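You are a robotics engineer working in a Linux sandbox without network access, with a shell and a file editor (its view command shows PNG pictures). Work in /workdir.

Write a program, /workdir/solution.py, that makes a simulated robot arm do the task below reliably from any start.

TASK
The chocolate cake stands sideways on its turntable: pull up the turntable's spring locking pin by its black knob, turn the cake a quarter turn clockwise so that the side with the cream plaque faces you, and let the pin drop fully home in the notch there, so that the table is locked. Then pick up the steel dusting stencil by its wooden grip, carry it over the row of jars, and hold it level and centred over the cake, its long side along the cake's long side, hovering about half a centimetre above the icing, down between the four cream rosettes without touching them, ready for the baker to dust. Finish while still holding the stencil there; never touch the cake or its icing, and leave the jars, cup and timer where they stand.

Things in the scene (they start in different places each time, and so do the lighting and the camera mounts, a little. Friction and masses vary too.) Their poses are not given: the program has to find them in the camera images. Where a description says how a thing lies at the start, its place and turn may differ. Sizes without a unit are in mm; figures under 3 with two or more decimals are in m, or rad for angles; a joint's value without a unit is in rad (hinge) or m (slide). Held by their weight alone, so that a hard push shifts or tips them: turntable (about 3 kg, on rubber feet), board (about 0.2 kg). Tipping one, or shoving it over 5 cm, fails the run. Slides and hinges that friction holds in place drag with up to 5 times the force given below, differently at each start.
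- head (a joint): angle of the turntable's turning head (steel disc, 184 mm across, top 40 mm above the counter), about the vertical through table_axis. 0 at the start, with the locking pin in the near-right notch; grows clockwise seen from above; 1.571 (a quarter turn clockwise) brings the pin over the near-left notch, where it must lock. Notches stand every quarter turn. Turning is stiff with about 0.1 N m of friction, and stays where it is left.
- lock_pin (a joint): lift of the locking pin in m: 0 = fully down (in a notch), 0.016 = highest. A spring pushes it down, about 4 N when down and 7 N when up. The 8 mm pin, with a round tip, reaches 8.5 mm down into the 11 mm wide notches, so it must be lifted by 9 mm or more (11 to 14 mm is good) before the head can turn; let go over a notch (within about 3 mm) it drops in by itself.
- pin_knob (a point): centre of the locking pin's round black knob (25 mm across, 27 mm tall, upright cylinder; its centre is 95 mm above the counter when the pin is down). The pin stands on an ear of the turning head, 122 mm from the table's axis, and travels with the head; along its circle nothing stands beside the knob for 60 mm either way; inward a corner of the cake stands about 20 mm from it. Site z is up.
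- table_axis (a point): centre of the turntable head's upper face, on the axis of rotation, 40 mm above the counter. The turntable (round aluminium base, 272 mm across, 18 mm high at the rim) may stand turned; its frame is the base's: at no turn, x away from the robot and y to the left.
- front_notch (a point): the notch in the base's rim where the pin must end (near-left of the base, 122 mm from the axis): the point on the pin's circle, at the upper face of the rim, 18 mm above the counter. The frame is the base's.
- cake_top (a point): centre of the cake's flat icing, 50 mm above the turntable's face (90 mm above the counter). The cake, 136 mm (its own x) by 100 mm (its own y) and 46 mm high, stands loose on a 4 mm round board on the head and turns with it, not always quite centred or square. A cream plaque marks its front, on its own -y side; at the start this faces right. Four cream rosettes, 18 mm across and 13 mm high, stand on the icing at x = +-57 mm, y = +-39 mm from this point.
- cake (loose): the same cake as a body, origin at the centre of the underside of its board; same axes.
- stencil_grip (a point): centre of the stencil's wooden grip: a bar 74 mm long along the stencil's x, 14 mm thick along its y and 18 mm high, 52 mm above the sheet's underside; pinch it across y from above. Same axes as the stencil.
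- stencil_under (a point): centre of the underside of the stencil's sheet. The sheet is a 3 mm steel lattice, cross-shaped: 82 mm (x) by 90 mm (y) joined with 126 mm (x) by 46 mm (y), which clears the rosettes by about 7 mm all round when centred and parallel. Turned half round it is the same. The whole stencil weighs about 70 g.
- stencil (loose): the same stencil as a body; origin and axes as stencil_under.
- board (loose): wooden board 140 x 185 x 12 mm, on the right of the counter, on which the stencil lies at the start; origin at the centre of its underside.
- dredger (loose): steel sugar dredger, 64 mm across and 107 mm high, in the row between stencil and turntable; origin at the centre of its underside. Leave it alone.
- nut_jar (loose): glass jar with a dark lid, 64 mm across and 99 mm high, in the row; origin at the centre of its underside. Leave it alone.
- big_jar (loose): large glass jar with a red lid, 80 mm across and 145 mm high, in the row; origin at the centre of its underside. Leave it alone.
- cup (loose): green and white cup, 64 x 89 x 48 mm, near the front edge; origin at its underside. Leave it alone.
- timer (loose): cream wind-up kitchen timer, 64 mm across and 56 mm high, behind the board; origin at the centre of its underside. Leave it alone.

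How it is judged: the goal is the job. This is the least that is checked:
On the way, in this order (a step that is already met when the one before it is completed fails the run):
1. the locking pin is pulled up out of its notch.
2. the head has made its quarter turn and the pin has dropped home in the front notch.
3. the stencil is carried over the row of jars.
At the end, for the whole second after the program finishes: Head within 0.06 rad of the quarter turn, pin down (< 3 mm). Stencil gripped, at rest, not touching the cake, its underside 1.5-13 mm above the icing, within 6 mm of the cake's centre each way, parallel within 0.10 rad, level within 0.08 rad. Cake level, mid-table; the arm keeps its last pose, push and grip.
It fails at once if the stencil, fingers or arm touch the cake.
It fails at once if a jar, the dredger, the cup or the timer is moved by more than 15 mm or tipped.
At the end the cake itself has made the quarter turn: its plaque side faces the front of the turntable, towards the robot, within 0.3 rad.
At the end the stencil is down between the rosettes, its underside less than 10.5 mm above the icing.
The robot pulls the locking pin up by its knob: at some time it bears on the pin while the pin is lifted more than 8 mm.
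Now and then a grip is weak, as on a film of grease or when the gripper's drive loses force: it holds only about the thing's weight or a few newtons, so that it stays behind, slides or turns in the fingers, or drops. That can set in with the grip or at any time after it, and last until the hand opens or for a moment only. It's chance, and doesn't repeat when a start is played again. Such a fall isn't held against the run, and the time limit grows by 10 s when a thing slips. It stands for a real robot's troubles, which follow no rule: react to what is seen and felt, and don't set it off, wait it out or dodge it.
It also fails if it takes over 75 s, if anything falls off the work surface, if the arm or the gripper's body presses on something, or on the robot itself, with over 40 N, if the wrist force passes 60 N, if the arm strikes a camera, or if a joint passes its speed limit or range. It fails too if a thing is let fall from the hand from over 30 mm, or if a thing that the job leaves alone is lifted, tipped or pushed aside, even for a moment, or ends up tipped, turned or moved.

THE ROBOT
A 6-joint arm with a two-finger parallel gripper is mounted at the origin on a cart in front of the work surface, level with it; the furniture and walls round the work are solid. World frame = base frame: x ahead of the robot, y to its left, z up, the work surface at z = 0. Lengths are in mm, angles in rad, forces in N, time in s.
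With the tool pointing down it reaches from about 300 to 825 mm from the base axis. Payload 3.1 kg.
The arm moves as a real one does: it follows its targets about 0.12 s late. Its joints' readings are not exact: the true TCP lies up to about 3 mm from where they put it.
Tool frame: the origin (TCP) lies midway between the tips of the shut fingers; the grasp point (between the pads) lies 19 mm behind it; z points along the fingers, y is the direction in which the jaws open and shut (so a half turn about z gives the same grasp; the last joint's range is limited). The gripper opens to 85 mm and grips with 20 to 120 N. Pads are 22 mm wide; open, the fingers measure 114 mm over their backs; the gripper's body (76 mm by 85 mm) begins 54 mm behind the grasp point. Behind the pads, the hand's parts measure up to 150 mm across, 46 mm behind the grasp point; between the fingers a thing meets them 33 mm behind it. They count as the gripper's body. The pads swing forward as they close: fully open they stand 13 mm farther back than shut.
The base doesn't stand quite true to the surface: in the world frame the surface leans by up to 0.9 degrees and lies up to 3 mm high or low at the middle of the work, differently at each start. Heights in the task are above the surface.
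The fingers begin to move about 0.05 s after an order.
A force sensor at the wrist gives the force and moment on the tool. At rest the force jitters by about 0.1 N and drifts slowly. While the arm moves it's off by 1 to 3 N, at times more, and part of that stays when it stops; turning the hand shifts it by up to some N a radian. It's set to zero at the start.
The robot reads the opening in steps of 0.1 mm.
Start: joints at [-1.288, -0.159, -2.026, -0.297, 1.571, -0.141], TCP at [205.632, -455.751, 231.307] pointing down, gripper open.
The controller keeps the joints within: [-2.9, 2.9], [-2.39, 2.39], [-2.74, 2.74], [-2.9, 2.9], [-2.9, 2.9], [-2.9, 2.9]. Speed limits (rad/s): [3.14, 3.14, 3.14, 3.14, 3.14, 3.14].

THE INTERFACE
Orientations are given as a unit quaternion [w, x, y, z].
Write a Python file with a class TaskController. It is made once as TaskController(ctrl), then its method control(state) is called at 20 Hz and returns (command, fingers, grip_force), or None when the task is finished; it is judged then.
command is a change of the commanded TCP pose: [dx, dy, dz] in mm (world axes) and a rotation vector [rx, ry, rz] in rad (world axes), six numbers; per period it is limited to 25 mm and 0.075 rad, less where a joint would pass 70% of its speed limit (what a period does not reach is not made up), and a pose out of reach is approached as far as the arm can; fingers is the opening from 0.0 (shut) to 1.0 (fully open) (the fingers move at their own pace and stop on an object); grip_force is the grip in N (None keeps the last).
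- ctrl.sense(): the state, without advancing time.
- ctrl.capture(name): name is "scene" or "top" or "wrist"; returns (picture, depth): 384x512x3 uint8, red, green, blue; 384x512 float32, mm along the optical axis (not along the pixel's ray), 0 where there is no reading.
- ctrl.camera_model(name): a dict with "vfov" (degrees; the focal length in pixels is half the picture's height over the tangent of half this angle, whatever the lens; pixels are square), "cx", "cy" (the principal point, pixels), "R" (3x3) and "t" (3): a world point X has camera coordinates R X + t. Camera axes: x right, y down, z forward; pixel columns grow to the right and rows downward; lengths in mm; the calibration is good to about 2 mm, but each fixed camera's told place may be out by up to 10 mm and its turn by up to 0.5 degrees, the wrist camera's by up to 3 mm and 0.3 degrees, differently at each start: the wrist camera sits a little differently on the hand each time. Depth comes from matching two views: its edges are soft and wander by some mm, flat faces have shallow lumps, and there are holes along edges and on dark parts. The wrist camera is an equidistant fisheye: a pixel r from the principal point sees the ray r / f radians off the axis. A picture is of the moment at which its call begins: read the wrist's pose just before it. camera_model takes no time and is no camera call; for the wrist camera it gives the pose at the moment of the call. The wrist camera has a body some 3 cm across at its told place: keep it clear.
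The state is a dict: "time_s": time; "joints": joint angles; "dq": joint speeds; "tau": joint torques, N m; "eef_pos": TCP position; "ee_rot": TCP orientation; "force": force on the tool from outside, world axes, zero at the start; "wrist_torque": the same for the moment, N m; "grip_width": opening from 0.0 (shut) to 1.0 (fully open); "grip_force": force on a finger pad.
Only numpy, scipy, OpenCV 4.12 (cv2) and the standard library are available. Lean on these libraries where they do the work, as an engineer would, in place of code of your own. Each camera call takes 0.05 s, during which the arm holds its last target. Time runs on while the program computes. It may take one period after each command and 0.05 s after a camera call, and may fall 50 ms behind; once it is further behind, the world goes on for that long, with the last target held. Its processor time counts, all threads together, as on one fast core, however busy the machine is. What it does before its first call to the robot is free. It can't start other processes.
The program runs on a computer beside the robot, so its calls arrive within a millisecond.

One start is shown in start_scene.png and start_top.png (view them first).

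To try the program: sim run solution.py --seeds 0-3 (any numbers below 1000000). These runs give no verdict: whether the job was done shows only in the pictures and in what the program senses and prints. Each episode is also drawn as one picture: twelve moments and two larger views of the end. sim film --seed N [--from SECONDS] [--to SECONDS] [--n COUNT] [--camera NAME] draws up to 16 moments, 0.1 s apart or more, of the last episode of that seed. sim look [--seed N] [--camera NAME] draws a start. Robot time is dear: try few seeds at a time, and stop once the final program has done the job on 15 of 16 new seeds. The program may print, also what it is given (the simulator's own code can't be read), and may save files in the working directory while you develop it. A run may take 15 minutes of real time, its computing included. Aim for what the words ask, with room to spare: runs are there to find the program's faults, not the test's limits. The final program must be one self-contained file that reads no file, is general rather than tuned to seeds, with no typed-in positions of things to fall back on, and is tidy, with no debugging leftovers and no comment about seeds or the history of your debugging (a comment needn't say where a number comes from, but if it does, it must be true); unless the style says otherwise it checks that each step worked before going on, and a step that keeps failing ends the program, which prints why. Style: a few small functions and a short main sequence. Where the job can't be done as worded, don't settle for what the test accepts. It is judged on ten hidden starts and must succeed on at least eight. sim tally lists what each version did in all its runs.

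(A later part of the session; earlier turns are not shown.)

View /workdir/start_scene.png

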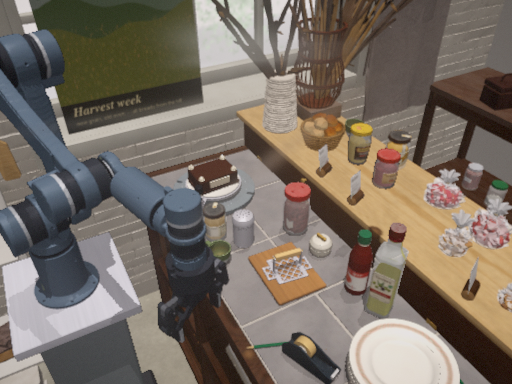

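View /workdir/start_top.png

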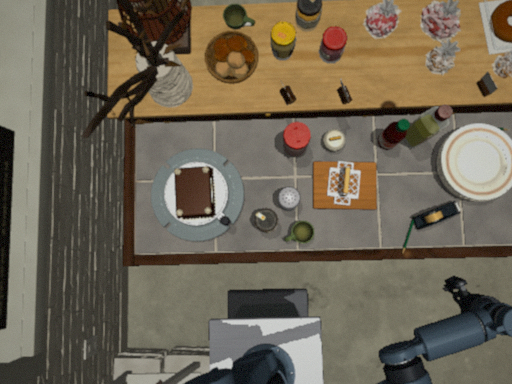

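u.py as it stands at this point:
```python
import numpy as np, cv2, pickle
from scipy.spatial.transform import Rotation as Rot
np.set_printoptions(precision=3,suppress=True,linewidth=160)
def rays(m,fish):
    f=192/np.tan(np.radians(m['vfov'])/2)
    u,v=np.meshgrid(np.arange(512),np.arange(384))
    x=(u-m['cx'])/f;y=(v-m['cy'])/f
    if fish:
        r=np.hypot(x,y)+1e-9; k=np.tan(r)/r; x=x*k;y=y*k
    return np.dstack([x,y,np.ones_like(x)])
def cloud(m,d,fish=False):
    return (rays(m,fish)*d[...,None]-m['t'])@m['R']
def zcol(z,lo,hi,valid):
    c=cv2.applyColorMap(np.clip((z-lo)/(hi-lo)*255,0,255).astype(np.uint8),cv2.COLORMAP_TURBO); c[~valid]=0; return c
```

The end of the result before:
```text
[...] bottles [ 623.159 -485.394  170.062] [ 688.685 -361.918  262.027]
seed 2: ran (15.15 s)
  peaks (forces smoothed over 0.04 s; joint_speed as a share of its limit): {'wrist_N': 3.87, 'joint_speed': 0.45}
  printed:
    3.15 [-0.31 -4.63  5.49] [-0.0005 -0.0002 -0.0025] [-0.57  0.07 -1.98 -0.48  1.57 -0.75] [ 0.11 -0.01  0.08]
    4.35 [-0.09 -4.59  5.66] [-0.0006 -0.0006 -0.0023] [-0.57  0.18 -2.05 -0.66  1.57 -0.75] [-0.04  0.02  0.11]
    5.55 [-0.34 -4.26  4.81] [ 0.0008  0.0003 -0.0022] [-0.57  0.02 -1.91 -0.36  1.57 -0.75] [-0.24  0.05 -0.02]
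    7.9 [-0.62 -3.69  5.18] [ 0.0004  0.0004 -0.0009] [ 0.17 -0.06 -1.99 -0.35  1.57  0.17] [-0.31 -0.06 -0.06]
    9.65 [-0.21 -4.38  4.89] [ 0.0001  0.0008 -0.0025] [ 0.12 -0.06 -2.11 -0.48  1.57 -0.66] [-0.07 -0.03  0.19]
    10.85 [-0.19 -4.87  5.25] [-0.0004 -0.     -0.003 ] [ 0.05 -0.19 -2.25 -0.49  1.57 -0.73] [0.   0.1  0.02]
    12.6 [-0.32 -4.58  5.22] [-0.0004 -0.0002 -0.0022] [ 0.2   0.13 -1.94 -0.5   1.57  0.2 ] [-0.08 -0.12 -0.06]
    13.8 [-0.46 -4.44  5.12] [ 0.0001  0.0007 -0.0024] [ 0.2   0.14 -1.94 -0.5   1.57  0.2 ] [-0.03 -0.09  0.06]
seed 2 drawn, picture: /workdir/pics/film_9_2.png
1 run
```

```bash
cd /workdir; python3 -c "
from u import *
sh,log=pickle.load(open('data/p_770.pkl','rb'))
rows=[]
for st,m,im,dp in sh:
    P=cloud(m,dp,True);rows.append(np.hstack([im[...,::-1],zcol(P[...,2],-10,120,dp>0)]))
cv2.imwrite('m.png',np.hstack([np.vstack(rows[:4]),np.vstack(rows[4:])]))
for st,p,y in log[:50:2]: print(st['time_s'],st['eef_pos']-p,st['force'])
"
```

View /workdir/m.png

View /workdir/pics/film_9_2.png

```text
0.0 [-0.972 -0.845  0.   ] [0. 0. 0.]
0.15 [-8.651 -7.479  0.167] [-0.249 -0.069 -0.221]
0.25 [-22.268 -19.736   2.432] [ 0.03  -0.622  0.151]
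0.35 [-31.946 -29.67    4.523] [-0.822 -0.603 -0.385]
0.45 [-39.101 -36.941   5.266] [-0.178 -1.406 -1.142]
0.55 [-42.519 -41.369   6.082] [0.336 0.542 0.718]
0.65 [-42.714 -42.129   6.31 ] [-1.241  1.294  0.236]
0.75 [-39.404 -39.564   6.353] [ 0.291 -0.637 -0.398]
0.85 [-32.156 -32.504   6.312] [ 0.429 -0.329  0.152]
0.95 [-21.075 -19.617   5.008] [-0.379  0.115  0.297]
1.05 [-11.128  -8.792   3.245] [ 0.065 -0.222  0.172]
1.15 [-3.139 -2.05   3.517] [0.471 0.352 0.671]
1.25 [-0.818 -1.383  4.064] [ 0.227  0.325 -0.045]
1.35 [-0.413 -2.346  4.441] [-0.193  0.092 -0.268]
1.45 [-0.09  -2.917  4.753] [ 0.039  0.122 -0.158]
1.55 [ 0.053 -3.235  4.872] [ 0.112  0.118 -0.059]
1.65 [ 0.15  -3.438  4.986] [-0.024 -0.007  0.019]
1.75 [ 0.202 -3.562  5.069] [-0.08  -0.048 -0.085]
1.85 [-6.662 -7.566  8.337] [-0.174  0.084 -0.145]
1.95 [-24.25  -19.164  16.422] [-1.373  0.109  0.528]
2.05 [-42.602 -32.576  23.241] [-2.553 -3.078  0.626]
2.15 [-48.242 -35.872  26.079] [-0.904 -0.548 -0.174]
2.25 [-44.725 -34.235  24.085] [-1.027 -0.853  0.305]
2.35 [-31.345 -25.927  17.587] [ 0.533  0.844 -0.033]
2.45 [-10.969  -9.98    8.888] [ 5.454  8.621 -0.624]
```

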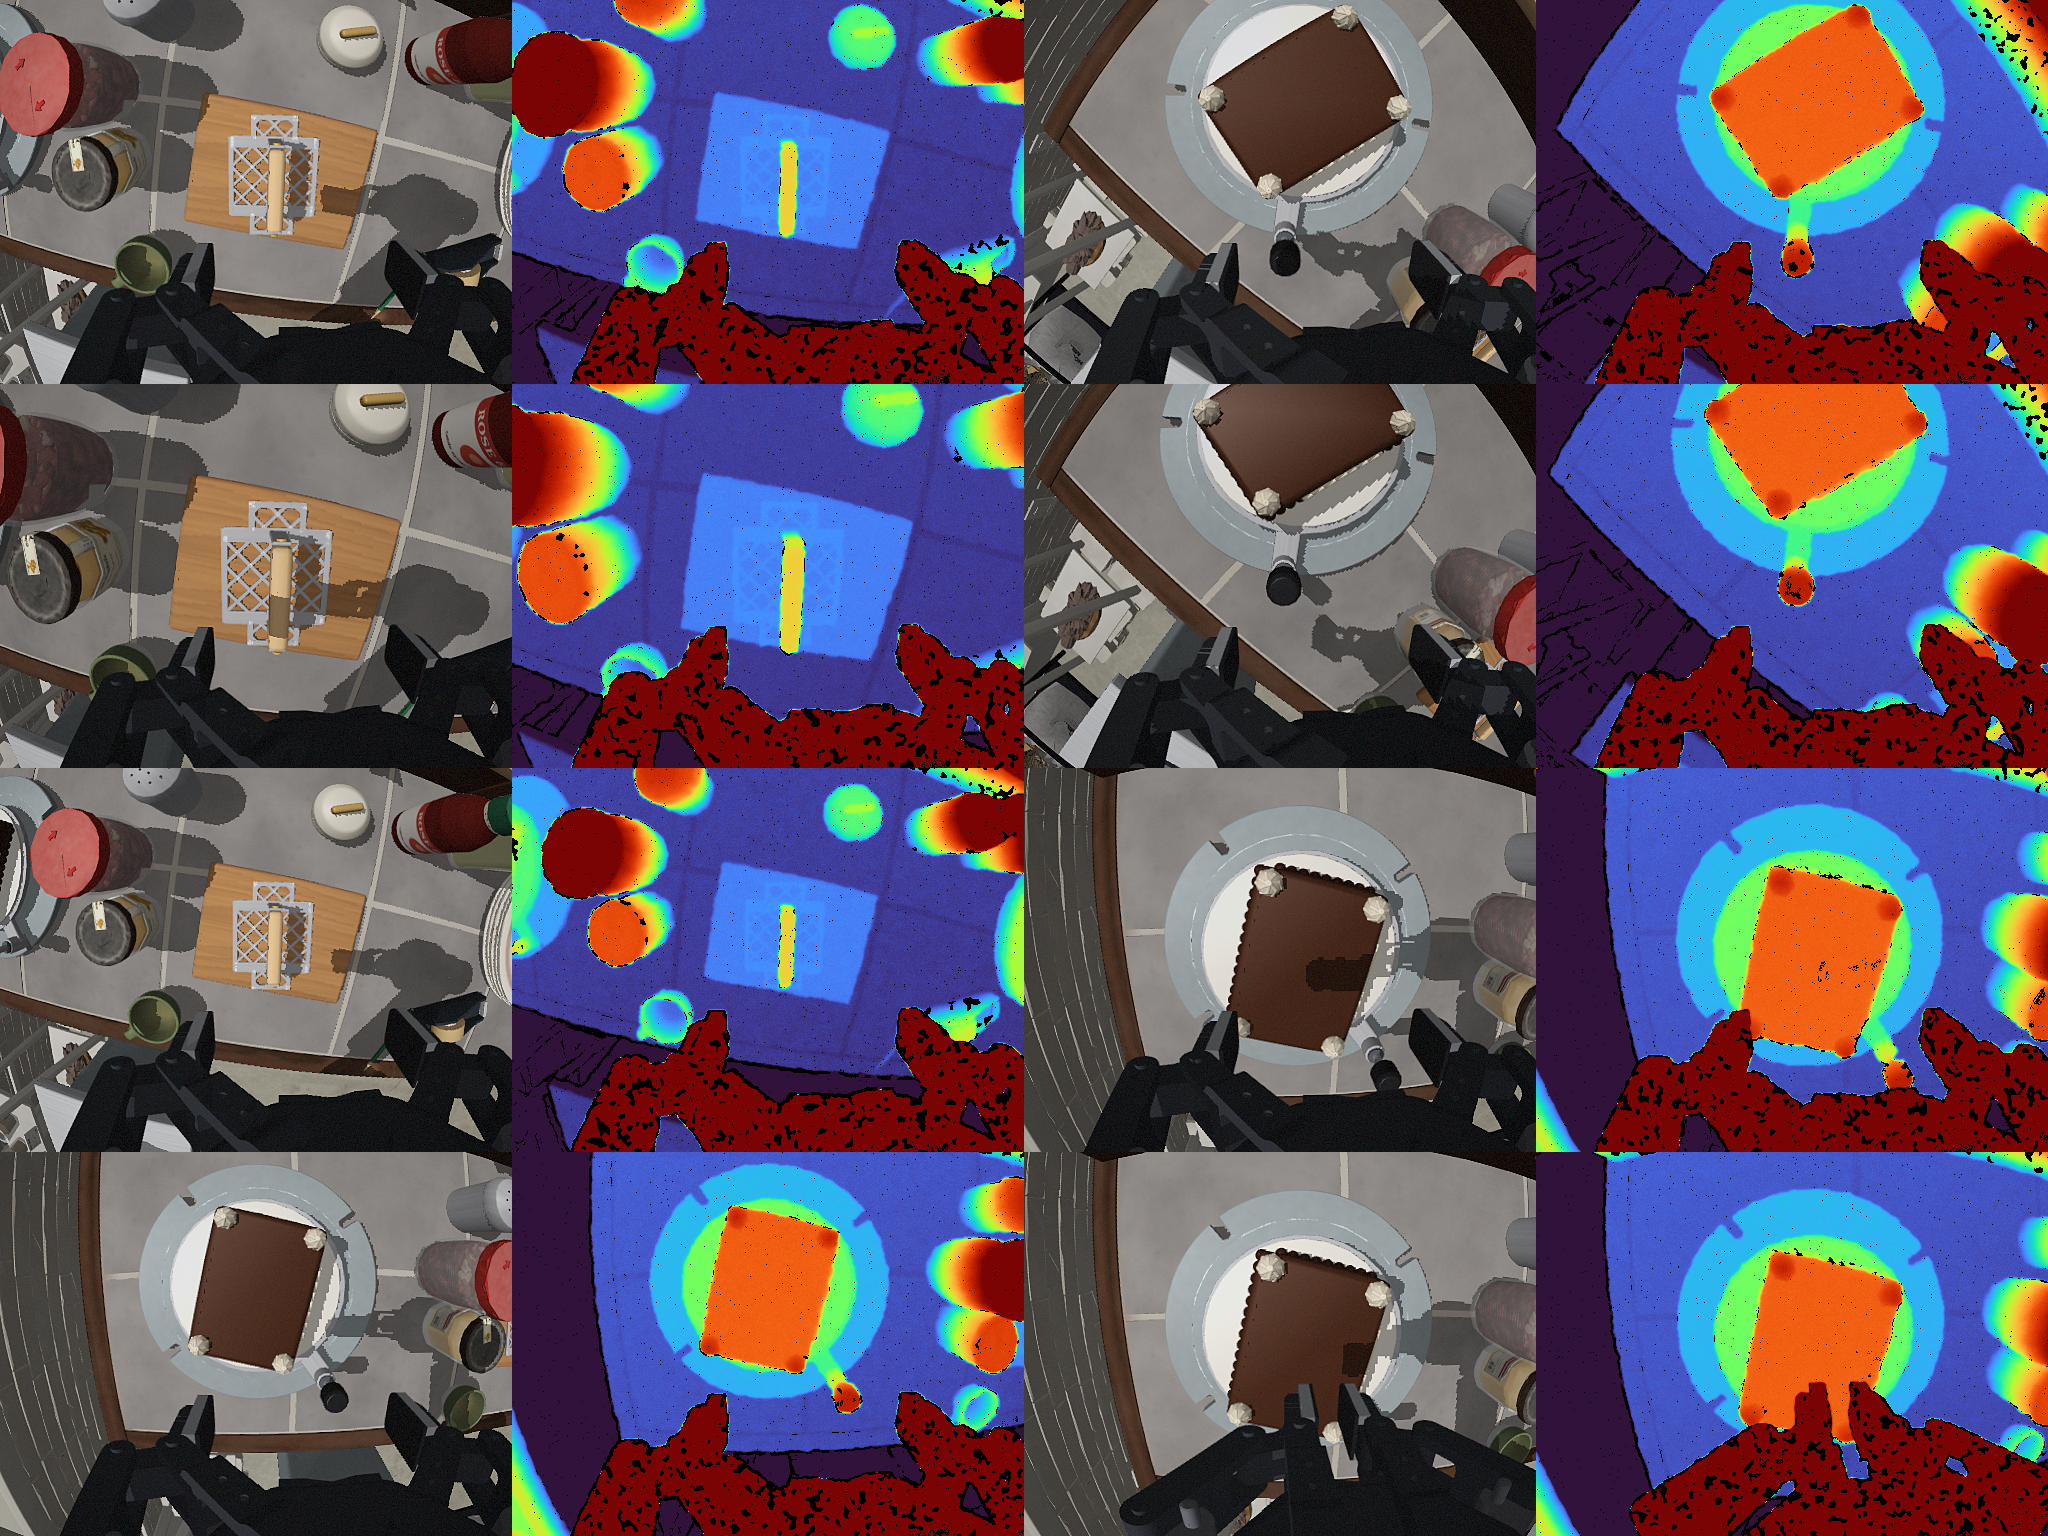

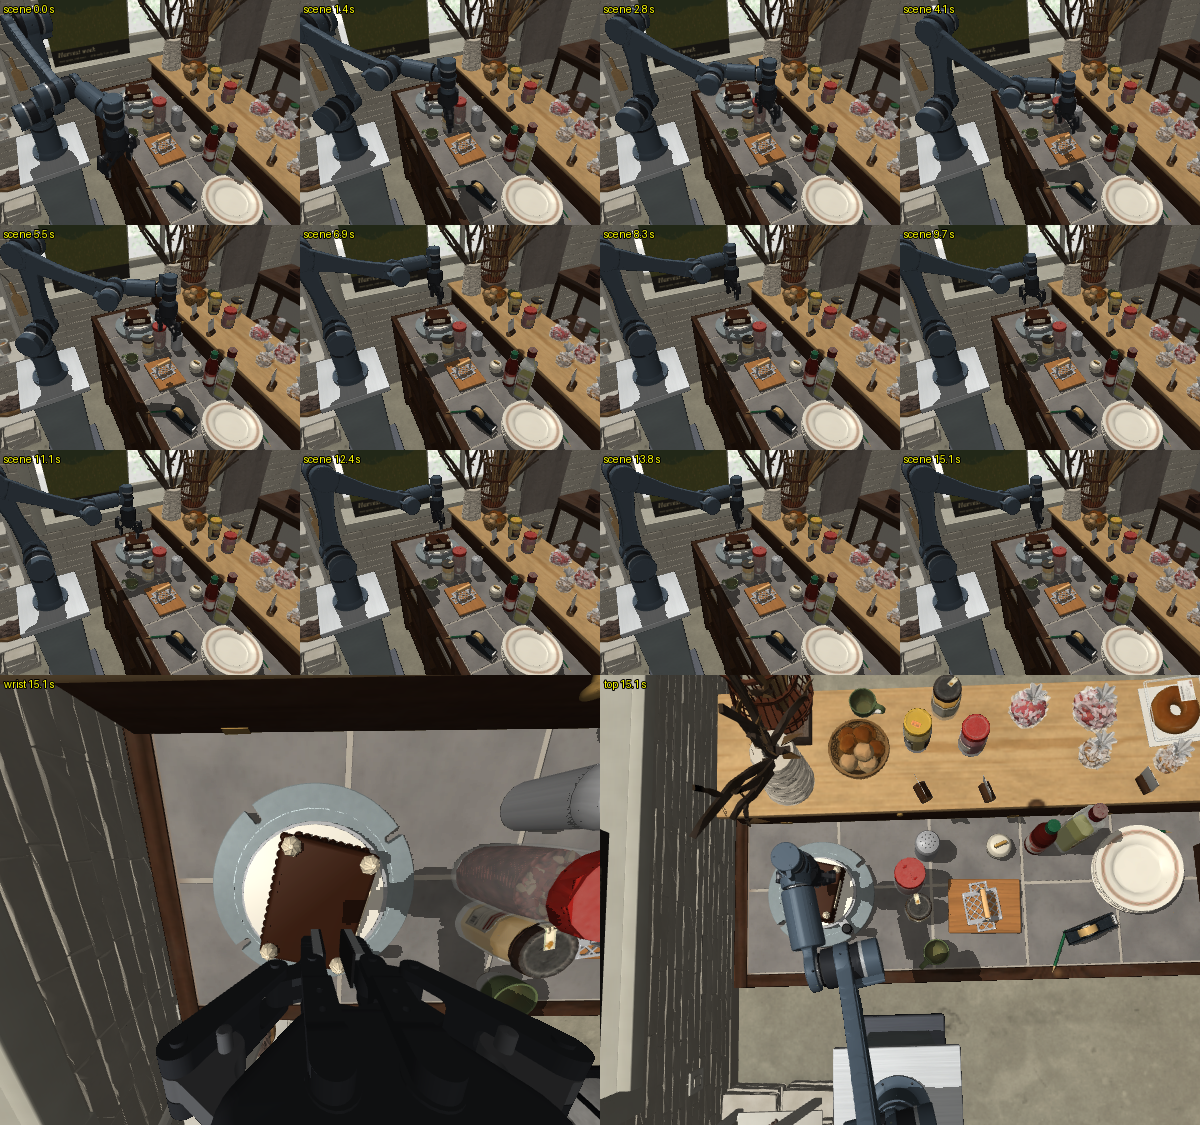

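```bash
cd /workdir; cat > t2.py <<'E'
from u import *
from scipy import ndimage as ni
from scipy.optimize import least_squares
sh,log=pickle.load(open('data/p_770.pkl','rb'))
def plane(Q,tols=(10,6,4,3,2,2)):
    A=np.c_[Q[:,:2],np.ones(len(Q))];c=np.array([0,0,np.median(Q[:,2])])
    for tol in tols:
        k=abs(A@c-Q[:,2])<tol;c=np.linalg.lstsq(A[k],Q[k,2],rcond=None)[0]
    return c,np.std((A@c-Q[:,2])[k])
out=[]
for i,(st,m,im,dp) in enumerate(sh):
    P=cloud(m,dp,True);o=-m['R'].T@m['t'];D=rays(m,True)@m['R'];ok=dp>0
    c,s=plane(P[ok&(abs(P[...,2])<10)])
    H=P[...,2]-P[...,:2]@c[:2]-c[2]
    def onz(k,h):
        n=np.r_[-c[:2],1];d=D[k];return o+d*((h+c[2]-o@n)/(d@n))[:,None]
    print(i,'plane',c[:2]*1000,c@[540,0,1],s)
    hsv=cv2.cvtColor(im,cv2.COLOR_RGB2HSV)
    if i<3:
        r=np.hypot(P[...,0]-500,P[...,1]+234)
        k=ok&(r<60)&(H>55)&(H<85);top=np.percentile(H[k],70)
        print(' board',np.median(H[ok&(r<85)&(r>68)&(H>6)&(H<20)]),'top',top)
        for dd in(3,6,15,28):
            k=ok&(r<60)&(H>top-dd)&(H<85)
            print('  ',dd,P[k].mean(0),cv2.minAreaRect(P[k][:,:2].astype(np.float32)))
        k=ok&(r<75)&(H>10)&(H<18)&(hsv[...,1]<60)
        print('  sheet',cv2.minAreaRect(onz(k,15)[:,:2].astype(np.float32)))
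        if i==1: out.append(cv2.resize(np.hstack([im[100:290,200:360,::-1],zcol(H,0,80,ok)[100:290,200:360],zcol(H,64,78,ok)[100:290,200:360]]),None,fx=4,fy=4,interpolation=0))
    else:
        r=np.hypot(P[...,0]-545,P[...,1]-184)
        k=ok&(r<160)&(H>9)&(H<130);k=ni.binary_fill_holes(ni.binary_closing(k))
        e=k&~ni.binary_erosion(k)&ok&(H<20);Q=onz(e,18)[:,:2]
        f=least_squares(lambda x:np.linalg.norm(Q-x[:2],axis=1)-x[2],[545,184,136],loss='cauchy')
        print('  axis',f.x,np.mean(abs(f.fun)<1.5),'rim',np.median(H[ok&(r>105)&(r<125)]))
        c2,s2=plane(P[ok&(r<70)&(abs(H-90)<6)]);print('  icing',c2[:2]*1000,c2@[545,184,1],(c2-c)@[545,184,1],s2)
        k=ok&(r<90)&(H>91)&(H<110)&(hsv[...,1]<90)&(hsv[...,2]>70);L,n=ni.label(k)
        for j in range(1,n+1):
            if (L==j).sum()>60: print('   ros',(L==j).sum(),onz(L==j,95).mean(0),P[L==j].mean(0),H[L==j].max())
        k=ok&(np.hypot(P[...,0]-454,P[...,1]-112)<25)&(H>98)&(H<130)
        if k.any():
            t=np.percentile(H[k],70);k&=H>t-4;print('   knob',t,P[k].mean(0),cv2.minEnclosingCircle(P[k][:,:2].astype(np.float32)))
        if i==4: out.append(cv2.resize(np.hstack([im[160:290,180:340,::-1],zcol(H,0,120,ok)[160:290,180:340],zcol(H,85,115,ok)[160:290,180:340]]),None,fx=4,fy=4,interpolation=0))
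cv2.imwrite('m.png',np.vstack(out))
E
python3 t2.py
```

View /workdir/m.png

```text
0 plane [4.083 2.129] -1.8458485171003973 0.7897071858338852
 board 13.026741629563727 top 74.0976924181992
   3 [ 498.244 -230.485   71.27 ] ((496.165283203125, -230.8848114013672), (73.45691680908203, 12.170875549316406), 9.30998706817627)
   6 [ 498.339 -230.457   70.911] ((496.4839172363281, -230.9645538330078), (80.37237548828125, 12.463286399841309), 9.42049503326416)
   15 [ 498.917 -230.386   69.544] ((495.0516662597656, -231.8184356689453), (85.08728790283203, 14.657103538513184), 8.990008354187012)
   28 [ 499.116 -230.489   68.369] ((491.5529479980469, -233.33970642089844), (92.51921081542969, 16.699447631835938), 9.671268463134766)
  sheet ((496.28521728515625, -231.31427001953125), (136.55935668945312, 90.9358139038086), 9.663036346435547)
1 plane [4.078 2.25 ] -1.8678418480309231 0.7581691986247034
 board 13.053277918363964 top 74.04792480185614
   3 [ 499.147 -229.63    71.161] ((496.00634765625, -230.33302307128906), (73.41828155517578, 13.078893661499023), 9.351693153381348)
   6 [ 500.176 -229.386   70.739] ((497.0463562011719, -230.25802612304688), (80.54209899902344, 13.487359046936035), 9.423235893249512)
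   15 [ 501.096 -229.318   69.77 ] ((494.0450439453125, -231.49583435058594), (87.36216735839844, 15.056475639343262), 9.658167839050293)
   28 [ 501.354 -229.325   68.424] ((493.5360412597656, -232.2270050048828), (88.61112976074219, 16.327287673950195), 9.658166885375977)
  sheet ((493.22271728515625, -231.09368896484375), (132.1804656982422, 90.85784149169922), 9.266586303710938)
2 plane [3.885 2.102] -1.828361418225184 0.8087812060666721
 board 12.978108623296215 top 73.99433605816236
   3 [ 497.949 -230.931   71.192] ((496.525634765625, -231.2154541015625), (73.22605895996094, 11.924664497375488), 9.190841674804688)
   6 [ 498.306 -230.841   70.84 ] ((496.61480712890625, -231.24562072753906), (79.90507507324219, 12.509785652160645), 8.67111587524414)
   15 [ 498.919 -230.757   69.374] ((494.9679260253906, -232.13038635253906), (84.88577270507812, 14.599635124206543), 9.054394721984863)
   28 [ 498.952 -230.839   68.115] ((493.1512756347656, -233.08111572265625), (88.77915954589844, 16.54702377319336), 9.352660179138184)
  sheet ((497.1158447265625, -231.72781372070312), (128.8815155029297, 90.250244140625), 9.225330352783203)
3 plane [7.084 4.863] 1.2015365181695135 0.7988036046861579
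  axis [539.387 181.626 135.696] 0.8045212765957447 rim 19.50459056976529
  icing [5.36  4.722] 93.5380336226438 91.40622129035776 0.7257538121709257
   ros 359 [603.66  207.453  97.661] [603.055 206.958 102.257] 106.66490137831386
   ros 367 [586.225 132.652  97.174] [585.966 133.398 101.169] 106.91349301003858
   ros 317 [493.905 233.396  97.01 ] [495.177 232.499 101.286] 105.94172562560087
   ros 301 [476.617 158.457  96.523] [478.136 158.815 100.696] 106.43626496509347
   knob 108.35605625507289 [443.36  108.698 108.785] ((441.8042907714844, 108.60649108886719), 11.227005958557129)
4 plane [8.718 5.647] 1.1118578297646717 0.7646576156164141
  axis [540.136 180.7   135.693] 0.6783854166666666 rim 19.654192530542048
  icing [8.942 5.098] 93.59532522089621 91.40076343467904 0.7146975261845544
   ros 471 [604.483 206.649  97.841] [602.742 206.323 102.62 ] 107.28412758175368
   ros 503 [494.56  232.557  97.029] [495.205 231.719 101.464] 106.68620517012961
   ros 450 [586.77  131.7    97.263] [585.537 132.922 101.63 ] 106.44504527103891
   ros 464 [477.07  157.566  96.453] [478.089 158.279 100.949] 106.42658976093078
   knob 108.19858153449009 [444.245 108.763 108.492] ((442.2856750488281, 107.41387176513672), 11.903629302978516)
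5 plane [8.08 5.03] 1.3369874637094261 0.7699676279062198
  axis [539.829 180.311 135.441] 0.7547169811320755 rim 244.0582969312926
  icing [9.486 6.711] 93.77567749646676 91.4727617513559 0.7255472349691577
   ros 1266 [500.423 224.536  97.147] [500.525 224.473  96.963] 107.28666168786984
   ros 468 [586.363 131.698  97.374] [584.32  132.213 101.771] 106.4760450603984
   ros 572 [476.382 157.329  96.614] [476.681 157.296 101.237] 106.61708872896084
   knob 108.4331436298853 [443.402 108.311 109.001] ((442.23614501953125, 107.67955780029297), 12.024640083312988)
6 plane [7.065 5.053] 0.9333666123944129 0.7696866249248774
  axis [539.242 181.593 135.736] 0.7957124842370744 rim 19.478691981939974
  icing [6.564 5.057] 93.31366368926466 91.41522466408924 0.6808361482731232
   ros 586 [603.99  208.027  97.437] [604.116 207.837 101.833] 106.27852949719029
   ros 529 [586.418 132.844  96.933] [586.899 134.211 101.18 ] 106.61709261329098
   ros 194 [494.142 229.597  96.77 ] [496.148 229.049 100.395] 107.69379013613306
   ros 353 [476.497 158.969  96.288] [478.851 159.675  99.937] 105.99879322668046
   knob 108.28923991017082 [446.072 110.17  109.102] ((446.5387878417969, 111.29545593261719), 13.801166534423828)
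7 plane [6.946 4.924] 0.9654611992066182 0.7658280166711635
  axis [539.342 181.59  135.567] 0.8091822094691535 rim 19.34622928751276
  icing [5.117 3.843] 93.32737712044766 91.42119535217455 0.689754095194577
   ros 587 [604.038 207.964  97.434] [604.181 207.8   101.715] 106.35722977260461
   ros 517 [586.295 133.003  96.942] [586.814 134.417 101.265] 106.3497075629717
   ros 407 [494.054 233.472  96.796] [496.339 232.822 100.808] 109.64662394654206
   ros 270 [476.121 160.786  96.313] [478.663 161.552 100.207] 109.53703739221318
```

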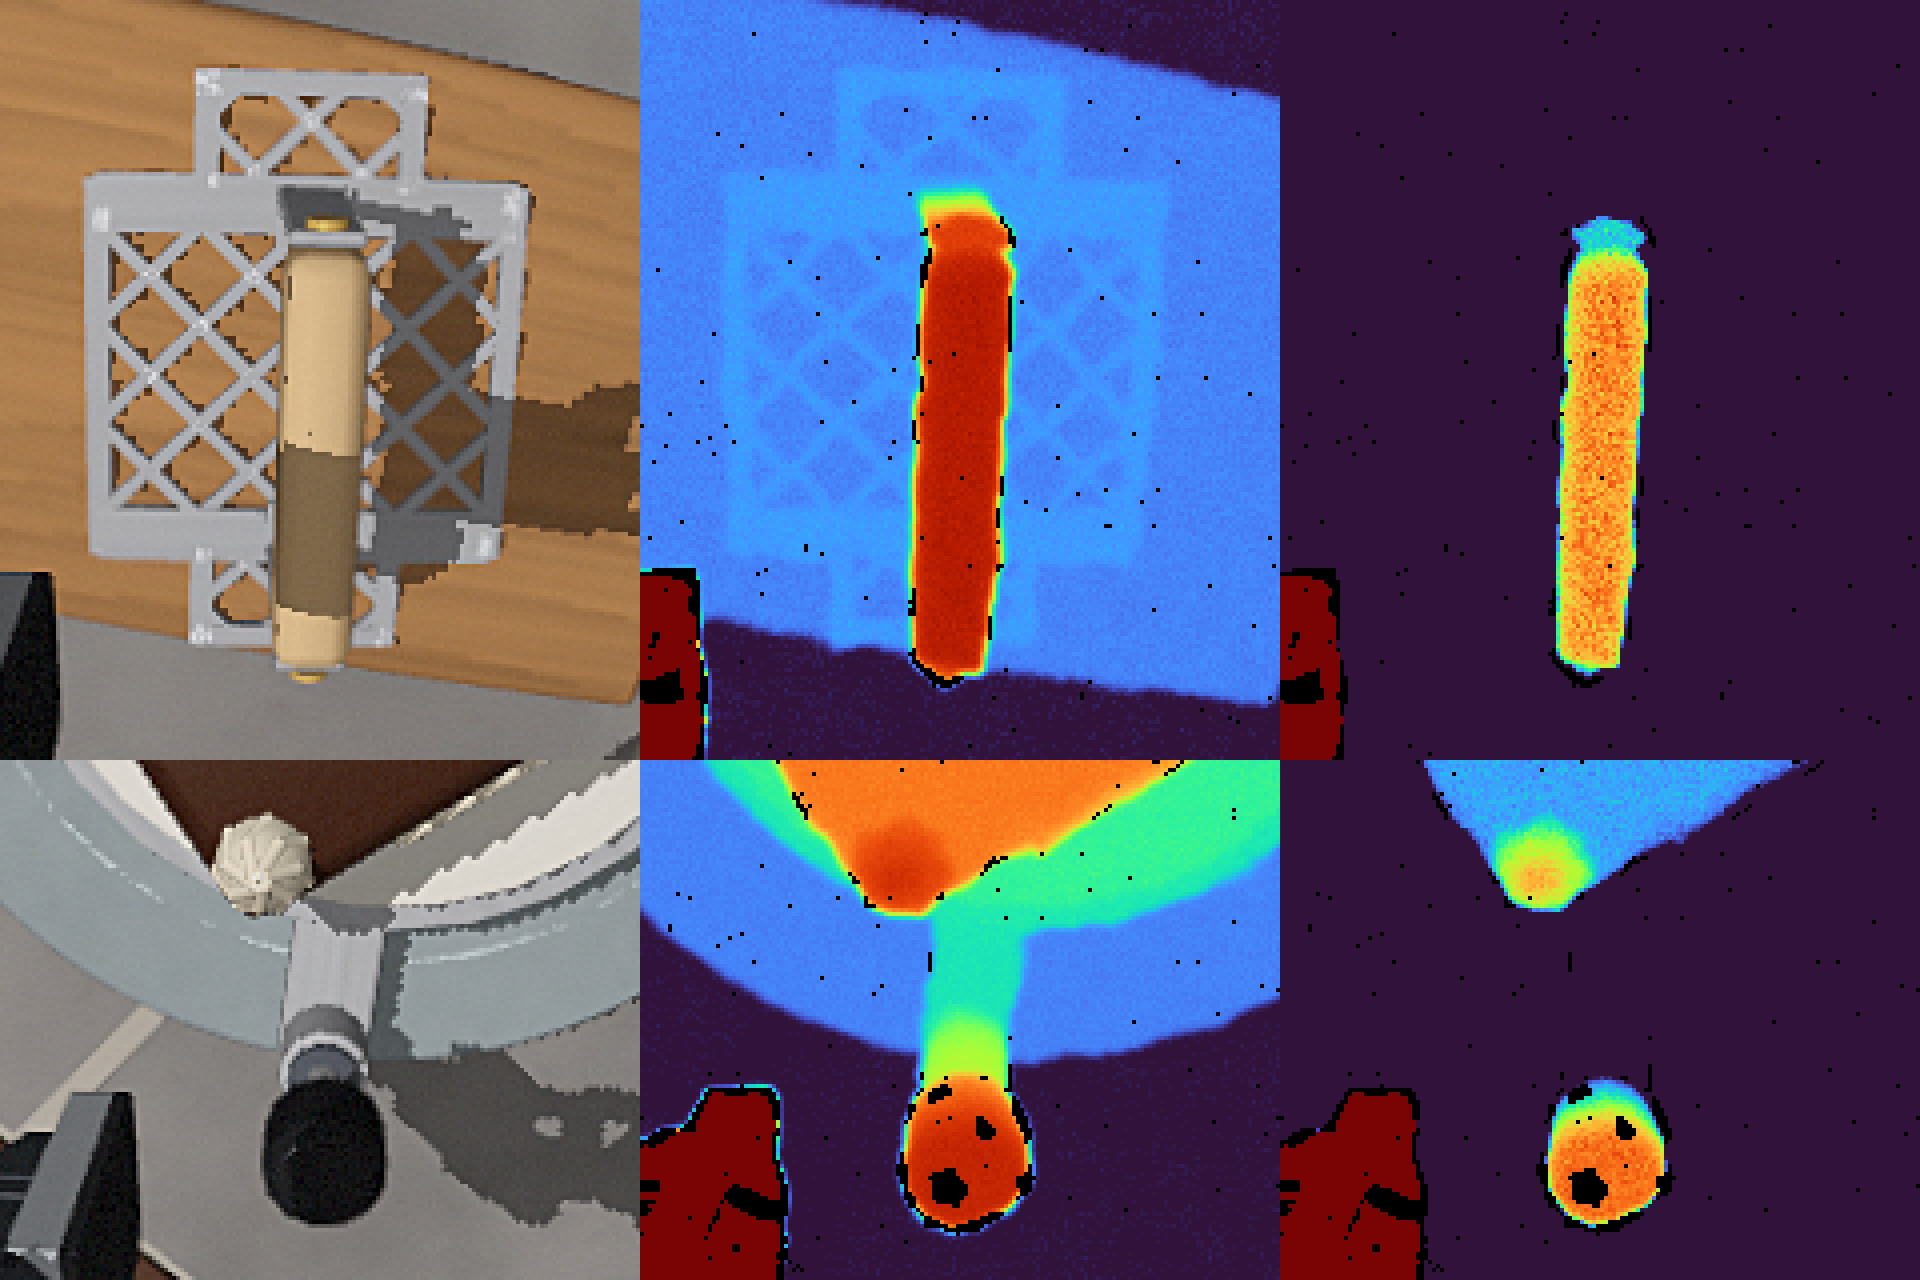

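```bash
cd /workdir; cat > solution.py <<'E'
"""Turn the cake a quarter turn, lock the turntable, and hold the stencil over the icing.

Lengths are in mm, angles in rad, forces in N. Poses are scipy RigidTransforms. The steps are
generators that yield one command per control period.
"""
import cv2
import numpy as np
from scipy import ndimage
from scipy.optimize import least_squares
from scipy.spatial.transform import RigidTransform, Rotation

# Sizes of the things, heights above the counter.
BASE_RADIUS, RIM_HEIGHT = 136.0, 18.0
PIN_RADIUS, KNOB_WIDTH, KNOB_TOP = 122.0, 25.0, 108.5
CAKE_SIZE, ICING_HEIGHT = (136.0, 100.0), 90.0
ROSETTES = np.array([(57.0, 39.0), (57.0, -39.0), (-57.0, 39.0), (-57.0, -39.0)])
BAR_SIZE, BAR_TOP, SHEET_TOP = (74.0, 14.0), 61.0, 3.0
TALLEST_JAR = 145.0

# The robot, and how it is used.
PERIOD, FULL_OPENING, GRIP_FORCE, FORCE_LIMIT = 0.05, 85.0, 60.0, 30.0
LOOK_HEIGHT = 195.0
KNOB_GRASP_HEIGHT, PIN_LIFT = 87.0, 12.5
BAR_GRASP_HEIGHT = 32.0
HOVER_GAP = 5.5
ATTEMPTS = 4


class Failure(Exception):
    """The job cannot go on; the message says why."""


# ---------------------------------------------------------------- geometry

def pose(x=0.0, y=0.0, z=0.0, yaw=0.0, pitch=0.0, roll=0.0):
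    return RigidTransform.from_components([x, y, z], Rotation.from_euler("ZYX", [yaw, pitch, roll]))


DOWN = pose(roll=np.pi)


def coordinates(frame):
    """The inverse of pose()."""
    return np.r_[frame.translation, frame.rotation.as_euler("ZYX")]


def wrap(angle, period=2 * np.pi):
    return (angle + period / 2) % period - period / 2


def fit_plane(points, tolerances):
    """Frame on the dominant, roughly level plane of the points, above the origin."""
    if len(points) < 30:
        raise Failure("too few depth readings on a surface that should be in view")
    design = np.c_[points[:, :2], np.ones(len(points))]
    plane = np.array([0.0, 0.0, np.median(points[:, 2])])
    for tolerance in tolerances:
        near = abs(design @ plane - points[:, 2]) < tolerance
        plane = np.linalg.lstsq(design[near], points[near, 2], rcond=None)[0]
    return pose(z=plane[2], pitch=-np.arctan(plane[0]), roll=np.arctan(plane[1]))


def fit_rectangle(points):
    """Centre, (length, width) and direction of the long side of the points seen from above."""
    centre, (a, b), degrees = cv2.minAreaRect(points[:, :2].astype(np.float32))
    yaw = wrap(np.radians(degrees + (90 if a < b else 0)), np.pi)
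    return np.array(centre), np.array([max(a, b), min(a, b)]), yaw


def blobs(mask, least):
    """Masks of the connected regions of at least that many pixels, the largest first."""
    labels, _ = ndimage.label(mask)
    counts = np.bincount(labels.ravel())
    return [labels == i for i in np.argsort(-counts) if i and counts[i] >= least]


def radius(points, centre=(0.0, 0.0)):
    return np.hypot(points[..., 0] - centre[0], points[..., 1] - centre[1])


# ---------------------------------------------------------------- seeing

class View:
    """One picture with its depth. `shift` corrects the camera's told place."""

    def __init__(self, ctrl, name, shift=0.0):
        model = ctrl.camera_model(name)
        picture, depth = ctrl.capture(name)
        rows, columns = np.indices(depth.shape)
        focal = depth.shape[0] / 2 / np.tan(np.radians(model["vfov"]) / 2)
        rays = np.dstack([columns - model["cx"], rows - model["cy"]]) / focal
        if name == "wrist":
            off_axis = radius(rays)[..., None] + 1e-9
            rays *= np.tan(off_axis) / off_axis
        self.rays = np.dstack([rays, np.ones(depth.shape)])
        self.depth = np.where(depth > 0, depth, np.nan)
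        turn = Rotation.from_matrix(model["R"]).inv()
        self.camera = RigidTransform.from_components(shift - turn.apply(np.array(model["t"])), turn)
        _, self.saturation, self.brightness = cv2.split(cv2.cvtColor(picture, cv2.COLOR_RGB2HSV))

    def points(self, frame, height=None):
        """Each pixel's point in `frame`: by depth (NaN at holes), or where its ray is at `height`."""
        camera = frame.inv() * self.camera
        rays = self.rays @ camera.rotation.as_matrix().T
        depth = self.depth if height is None else (height - camera.translation[2]) / rays[..., 2]
        return camera.translation + rays * depth[..., None]


def find_counter(view):
    points = view.points(pose())[::3, ::3]
    return fit_plane(points[(abs(points[..., 2]) < 25) & (radius(points) > 300) & (radius(points) < 850)],
                     (10, 7, 5, 4, 4, 4))


def spot_cake(view):
    """Rough frame on the counter under the middle of the cake."""
    counter = find_counter(view)
    points = view.points(counter)
    for blob in blobs(ndimage.binary_opening(abs(points[..., 2] - ICING_HEIGHT) < 12), 500):
        centre, size, _ = fit_rectangle(points[blob])
        if np.all(abs(size - CAKE_SIZE) < 25):
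            return counter * pose(*centre)
    raise Failure("the cake was not found")


def find_table(view, guess):
    """Frame on the counter under the turntable's axis, from the outline of its base."""
    points = view.points(guess)
    around = (abs(radius(points) - BASE_RADIUS - 60) < 40) & (abs(points[..., 2]) < 25)
    frame = guess * fit_plane(points[around][::4], (8, 5, 3, 2, 2))
    points = view.points(frame)
    base = (radius(points) < BASE_RADIUS + 35) & (points[..., 2] > RIM_HEIGHT / 2)
    base = ndimage.binary_fill_holes(ndimage.binary_closing(base))
    edge = base & ~ndimage.binary_erosion(base) & (points[..., 2] < RIM_HEIGHT + 2)
    outline = view.points(frame, RIM_HEIGHT)[edge]
    centre = np.zeros(2)
    for scale in (8.0, 1.0):
        centre = least_squares(lambda c: radius(outline, c) - BASE_RADIUS, centre,
                               loss="cauchy", f_scale=scale).x
    if np.sum(abs(radius(outline, centre) - BASE_RADIUS) < 2) < 200:
        raise Failure("the turntable's base was not found")
    rim = (abs(radius(points, centre) - 118) < 12) & (abs(points[..., 2] - RIM_HEIGHT) < 6)
    return frame * pose(*centre, np.median(points[rim, 2]) - RIM_HEIGHT)


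def find_knob(view, table):
    """Bearing of the knob from the table's axis, and the lift of the pin."""
    points = view.points(table)
    found = blobs((abs(radius(points) - PIN_RADIUS) < 20) & (abs(points[..., 2] - KNOB_TOP - 3) < 20)
                  & (view.brightness < 110), 10)
    if not found:
        raise Failure("the pin's knob was not found")
    knob = points[found[0]]
    top = np.percentile(knob[:, 2], 75)
    (x, y), _ = cv2.minEnclosingCircle(knob[knob[:, 2] > top - 4, :2].astype(np.float32))
    return np.arctan2(y, x), top - KNOB_TOP


def find_cake(view, table):
    """Frame of the icing's centre, x along the long side, from its outline and the rosettes."""
    points = view.points(table)
    top = (radius(points) < 100) & (abs(points[..., 2] - ICING_HEIGHT - 6) < 10)
    centre, _, yaw = fit_rectangle(points[top])
    return refine_cake(view, table * pose(*centre, ICING_HEIGHT, yaw), ROSETTES)


def refine_cake(view, guess, rosettes):
    points = view.points(guess)
    icing = np.all(abs(points) < (60, 42, 4), axis=-1)
    frame = guess * fit_plane(points[icing], (3, 2, 1.5))
    heights, flat = view.points(frame)[..., 2], view.points(frame, 3.0)
    cream = (view.saturation < 90) & (view.brightness > 70) & (abs(heights - 9) < 9)
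    seen = []
    for place in rosettes:
        found = blobs(cream & (radius(flat, place) < 16), 100)
        if not found:
            raise Failure("a rosette is not where the cake's outline puts it")
        seen.append(flat[ndimage.binary_fill_holes(found[0]), :2].mean(axis=0))
    seen, model = np.array(seen) @ (1, 1j), rosettes @ (1, 1j)
    yaw = np.angle(np.vdot(model - model.mean(), seen - seen.mean()))
    centre = seen.mean() - model.mean() * np.exp(1j * yaw)
    return frame * pose(centre.real, centre.imag, yaw=yaw)


def find_stencil(view):
    """Frame of the stencil where it lies, from the top of its wooden grip."""
    counter = find_counter(view)
    points = view.points(counter)
    for blob in blobs(points[..., 2] > 48, 50):
        bar = points[blob]
        top = np.percentile(bar[:, 2], 75)
        if top < 90 and np.all(abs(fit_rectangle(bar)[1] - (82, 15)) < (16, 9)):
            centre, _, yaw = fit_rectangle(bar[bar[:, 2] > min(top - 3, np.median(bar[:, 2]))])
            return counter * pose(*centre, top - BAR_TOP, yaw)
    raise Failure("the stencil was not found lying with its grip up")


# ---------------------------------------------------------------- moving

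class Arm:
    """Keeps the commanded pose and turns motions into commands."""

    def __init__(self, ctrl):
        self.ctrl = ctrl
        self.state = ctrl.sense()
        self.target = self.tool
        self.opening = FULL_OPENING
        self.camera_shift = np.zeros(3)  # the wrist camera's mounting error, tool axes

    @property
    def tool(self):
        turn = Rotation.from_quat(self.state["ee_rot"], scalar_first=True)
        return RigidTransform.from_components(self.state["eef_pos"], turn)

    @property
    def force(self):
        return np.array(self.state["force"])

    @property
    def width(self):
        return self.state["grip_width"] * FULL_OPENING

    def look(self):
        self.state = self.ctrl.sense()
        return View(self.ctrl, "wrist", self.tool.rotation.apply(self.camera_shift))

    def step(self, goal):
        change = np.r_[goal.translation - self.target.translation,
                       (goal.rotation * self.target.rotation.inv()).as_rotvec()]
        self.target = goal
        yield change, self.opening / FULL_OPENING, GRIP_FORCE

    def wait(self, seconds):
        for _ in range(round(seconds / PERIOD)):
            yield from self.step(self.target)

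    def fingers(self, opening):
        self.opening = opening
        yield from self.wait(0.6)

    def move(self, goal, speed=250.0, settle=0.0):
        """Straight line at that mean speed. The yaw never crosses pi, where the last joint ends."""
        start, end = coordinates(self.target * DOWN), coordinates(goal * DOWN)
        distance = np.linalg.norm((end - start)[:3])
        for share in ease(max(distance / speed, np.sqrt(distance) / 16, abs(end - start)[3] / 0.8, 0.3)):
            yield from self.step(pose(*(start + share * (end - start))) * DOWN)
            if np.linalg.norm(self.force) > FORCE_LIMIT:
                raise Failure("the hand met something on its way")
        yield from self.wait(settle)

    def rise(self, height):
        yield from self.move(pose(z=height - self.target.translation[2]) * self.target)


def ease(seconds):
    """Shares of a motion, one per period, that start and stop smoothly."""
    return (1 - np.cos(np.linspace(0, np.pi, int(seconds / PERIOD) + 2)[1:])) / 2


# ---------------------------------------------------------------- the turntable

def on_circle(table, bearing, height, distance=PIN_RADIUS):
    """Tool pose with the jaws along the pin's circle and the camera on the side of the axis."""
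    return table * pose(yaw=bearing) * pose(distance, 0, height, np.pi) * DOWN


def look_at_table(arm, table, bearing):
    yield from arm.move(on_circle(table, bearing, LOOK_HEIGHT, 60), settle=0.4)
    view = arm.look()
    return view, find_table(view, table)


def calibrate_camera(arm, table, bearing):
    """Find the wrist camera's sideways mounting error by seeing the table's axis from two sides."""
    axes, turns = [], []
    for side in (bearing - np.pi / 2, bearing):
        _, table = yield from look_at_table(arm, table, side)
        axes.append(table.translation[:2])
        turns.append(arm.tool.rotation.as_matrix()[:2, :2])
    arm.camera_shift[:2] = np.linalg.solve(turns[0] - turns[1], axes[1] - axes[0])
    yield from arm.wait(0.2)
    arm.target = arm.tool  # at rest the arm stands at its commanded pose


def work_knob(arm, table, bearing, lift, notch):
    """Grasp the knob, pull it, lead it round to the notch and lower it. Stops early on trouble."""
    rest = arm.force
    give = np.zeros(3)  # how far the hand has yielded to the knob, tool axes

    def lead(angle, pin, soft):
        force = arm.target.rotation.inv().apply(arm.force - rest)
        give[:] += np.clip(0.02 * (force - np.clip(force, -2, 2)), -0.4, 0.4) * soft
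        yield from arm.step(on_circle(table, angle, KNOB_GRASP_HEIGHT + pin) * pose(*give))
        return np.linalg.norm(force) < 20

    arm.opening = 0.0
    for _ in ease(0.8):
        yield from lead(bearing, lift, (1, 1, 0))
    if abs(arm.width - KNOB_WIDTH) > 4:
        return "the fingers missed the knob"
    for share in np.r_[ease(0.6), np.ones(5)]:
        if not (yield from lead(bearing, lift + share * (PIN_LIFT - lift), (1, 1, 0))):
            return "the pin would not rise"
    if find_knob(arm.look(), table)[1] < 9.5:
        print("the knob slipped when pulled")
    for share in np.r_[ease(0.5 + 2.0 * abs(wrap(notch - bearing))), np.ones(5)]:
        if not (yield from lead(bearing + share * wrap(notch - bearing), PIN_LIFT, (1, 0, 0))):
            return "the head would not turn"
    for share in np.r_[ease(0.7), np.ones(3)]:
        if not (yield from lead(notch, 1 + (1 - share) * (PIN_LIFT - 1), (1, 1, 0))):
            return "the pin would not go down"
    return "the pin did not drop into the notch"


def turn_cake(arm, overview):
    """Make the quarter turn, see that the pin is home, and return the cake's frame."""
    table = spot_cake(overview)
    yield from calibrate_camera(arm, table, find_knob(overview, table)[0])
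    view = arm.look()
    table = find_table(view, table)
    bearing, lift = find_knob(view, table)
    notch = bearing - np.pi / 2
    for _ in range(ATTEMPTS):
        lift = lift if lift > 2.5 else 0.0
        arm.opening = KNOB_WIDTH + 20
        yield from arm.move(on_circle(table, bearing, KNOB_TOP + lift + 20))
        yield from arm.move(on_circle(table, bearing, KNOB_GRASP_HEIGHT + lift), 60, settle=0.3)
        trouble = yield from work_knob(arm, table, bearing, lift, notch)
        yield from arm.fingers(KNOB_WIDTH + 20)
        yield from arm.rise(TALLEST_JAR)
        x, y, _ = (table.inv() * arm.target).translation
        arm.opening = FULL_OPENING
        view, table = yield from look_at_table(arm, table, np.arctan2(y, x))
        bearing, lift = find_knob(view, table)
        if abs(wrap(bearing - notch)) < 0.05 and lift < 2.5:
            return find_cake(view, table)
        print(f"Turntable not locked yet: {trouble}.")
    raise Failure(f"the turntable could not be turned and locked: {trouble}")


# ---------------------------------------------------------------- the stencil

def place_stencil(arm, overview, cake):
    stencil = find_stencil(overview)
    yield from arm.move(stencil * pose(z=175) * DOWN)
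    yield from arm.move(stencil * pose(z=110) * DOWN, settle=0.4)
    stencil = find_stencil(arm.look())
    arm.opening = 40
    grasp = pose(z=BAR_GRASP_HEIGHT) * DOWN
    yield from arm.move(stencil * grasp, 80, settle=0.3)
    yield from arm.fingers(0)
    arm.look()
    yield from arm.move(stencil * pose(z=15) * grasp, 30, settle=0.3)
    arm.look()
    yield from arm.move(stencil * pose(z=160) * grasp, 120, settle=0.3)
    arm.look()
    yield from arm.move(cake * pose(z=82) * grasp, 180, settle=0.3)
    arm.look()
    yield from arm.move(cake * pose(z=22) * grasp, 80, settle=0.4)
    arm.look()
    yield from arm.move(cake * pose(z=HOVER_GAP) * grasp, 20, settle=0.4)
    arm.look()


def job(arm):
    try:
        overview = View(arm.ctrl, "top")
        cake = yield from turn_cake(arm, overview)
        yield from place_stencil(arm, overview, cake)
    except Failure as reason:
        print(f"Stopped: {reason}.")


class TaskController:
    def __init__(self, ctrl):
        self.arm = Arm(ctrl)
        self.commands = job(self.arm)

    def control(self, state):
        self.arm.state = state
        return next(self.commands, None)
E
cat > rec.txt <<'E'

# ---- development recorder
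import pickle as _pk
np.set_printoptions(precision=3,suppress=True,linewidth=170)
_NOW=[0]
def _fmt(r):
    if isinstance(r,RigidTransform): return coordinates(r)
    if isinstance(r,tuple): return [_fmt(x) for x in r]
    if isinstance(r,float): return round(float(r),3)
    return r
def _trace(n):
    f=globals().get(n)
    if not f: return
    def g(*a,**k):
        r=f(*a,**k); print(f'  [{_NOW[0]:.1f}]',n,_fmt(r)); return r
    globals()[n]=g
for _n in 'find_table find_knob refine_cake find_stencil find_held find_held_knob'.split(): _trace(_n)
class _C:
    def __init__(s,c): s.c=c; s.shots=[]; s.sense=c.sense; s.camera_model=c.camera_model
    def capture(s,n):
        st=s.c.sense();m=s.c.camera_model(n);r=s.c.capture(n);s.shots.append((st,m)+tuple(r)+(n,));return r
_T=TaskController
class TaskController(_T):
    def __init__(s,c): s.cc=_C(c); s.log=[]; _T.__init__(s,s.cc)
    def control(s,st):
        _NOW[0]=st['time_s']; r=None
        try: r=_T.control(s,st)
        finally:
            s.log.append((st,s.arm.target.as_matrix()))
            if r is None:
                k=int(abs(s.cc.shots[0][1]['t'][0])*1000);print('  rec',k,'shift',s.arm.camera_shift)
                _pk.dump((s.cc.shots,s.log,s.arm.camera_shift),open(f'data/r_{k}.pkl','wb'))
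        return r
E
cat solution.py rec.txt > dev.py; sim run dev.py --seeds 2-3
```

```text
seed 2: ran (30.28 s, 0.08 s of it while the program computed)
  peaks (forces smoothed over 0.04 s; joint_speed as a share of its limit): {'wrist_N': 15.94, 'joint_speed': 0.54}
  printed:
      [0.0] find_knob [-2.465, -4.018]
      [3.5] find_table [539.404 184.222   3.586  -0.     -0.005   0.007]
      [5.9] find_table [540.512 180.741   3.558  -0.     -0.009   0.006]
      [6.2] find_table [541.601 182.981   3.607  -0.     -0.009   0.006]
      [6.2] find_knob [-2.498, -1.492]
      [9.6] find_knob [-2.496, 9.109]
    the knob slipped when pulled
      [16.4] find_table [541.64  183.228   3.612  -0.     -0.005   0.007]
      [16.4] find_knob [2.208, -1.455]
      [16.4] refine_cake [543.06  181.521  93.698   1.331  -0.007  -0.004]
      [16.4] find_stencil [ 499.47  -229.725    9.085    0.153   -0.007    0.013]
      [19.4] find_stencil [ 498.342 -229.291   10.61     0.156   -0.005    0.001]
      rec 770 shift [ 2.362 -1.05   0.   ]
seed 3: ran (31.24 s, 0.09 s of it while the program computed)
  peaks (forces smoothed over 0.04 s; joint_speed as a share of its limit): {'wrist_N': 10.92, 'joint_speed': 0.43}
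  printed:
      [0.0] find_knob [-2.09, -3.215]
      [3.5] find_table [544.524 224.426   3.104   0.     -0.019   0.005]
      [6.0] find_table [544.003 223.542   2.762   0.     -0.017   0.002]
      [6.2] find_table [544.994 223.895   2.811   0.     -0.017   0.001]
      [6.2] find_knob [-2.059, -1.451]
      [9.6] find_knob [-2.076, 10.865]
      [16.5] find_table [544.761 223.653   3.034   0.     -0.019   0.005]
      [16.5] find_knob [2.655, -1.589]
      [16.5] refine_cake [546.522 221.098  93.073  -1.272  -0.001   0.02 ]
      [16.5] find_stencil [ 505.346 -286.351    9.896    0.182   -0.011   -0.005]
      [19.8] find_stencil [ 512.83  -276.223   11.641    0.143   -0.014   -0.002]
      rec 15059 shift [0.509 0.518 0.   ]
seed 2 drawn, picture: /workdir/pics/film_11_2.png
seed 3 drawn, picture: /workdir/pics/film_11_3.png
2 run
```

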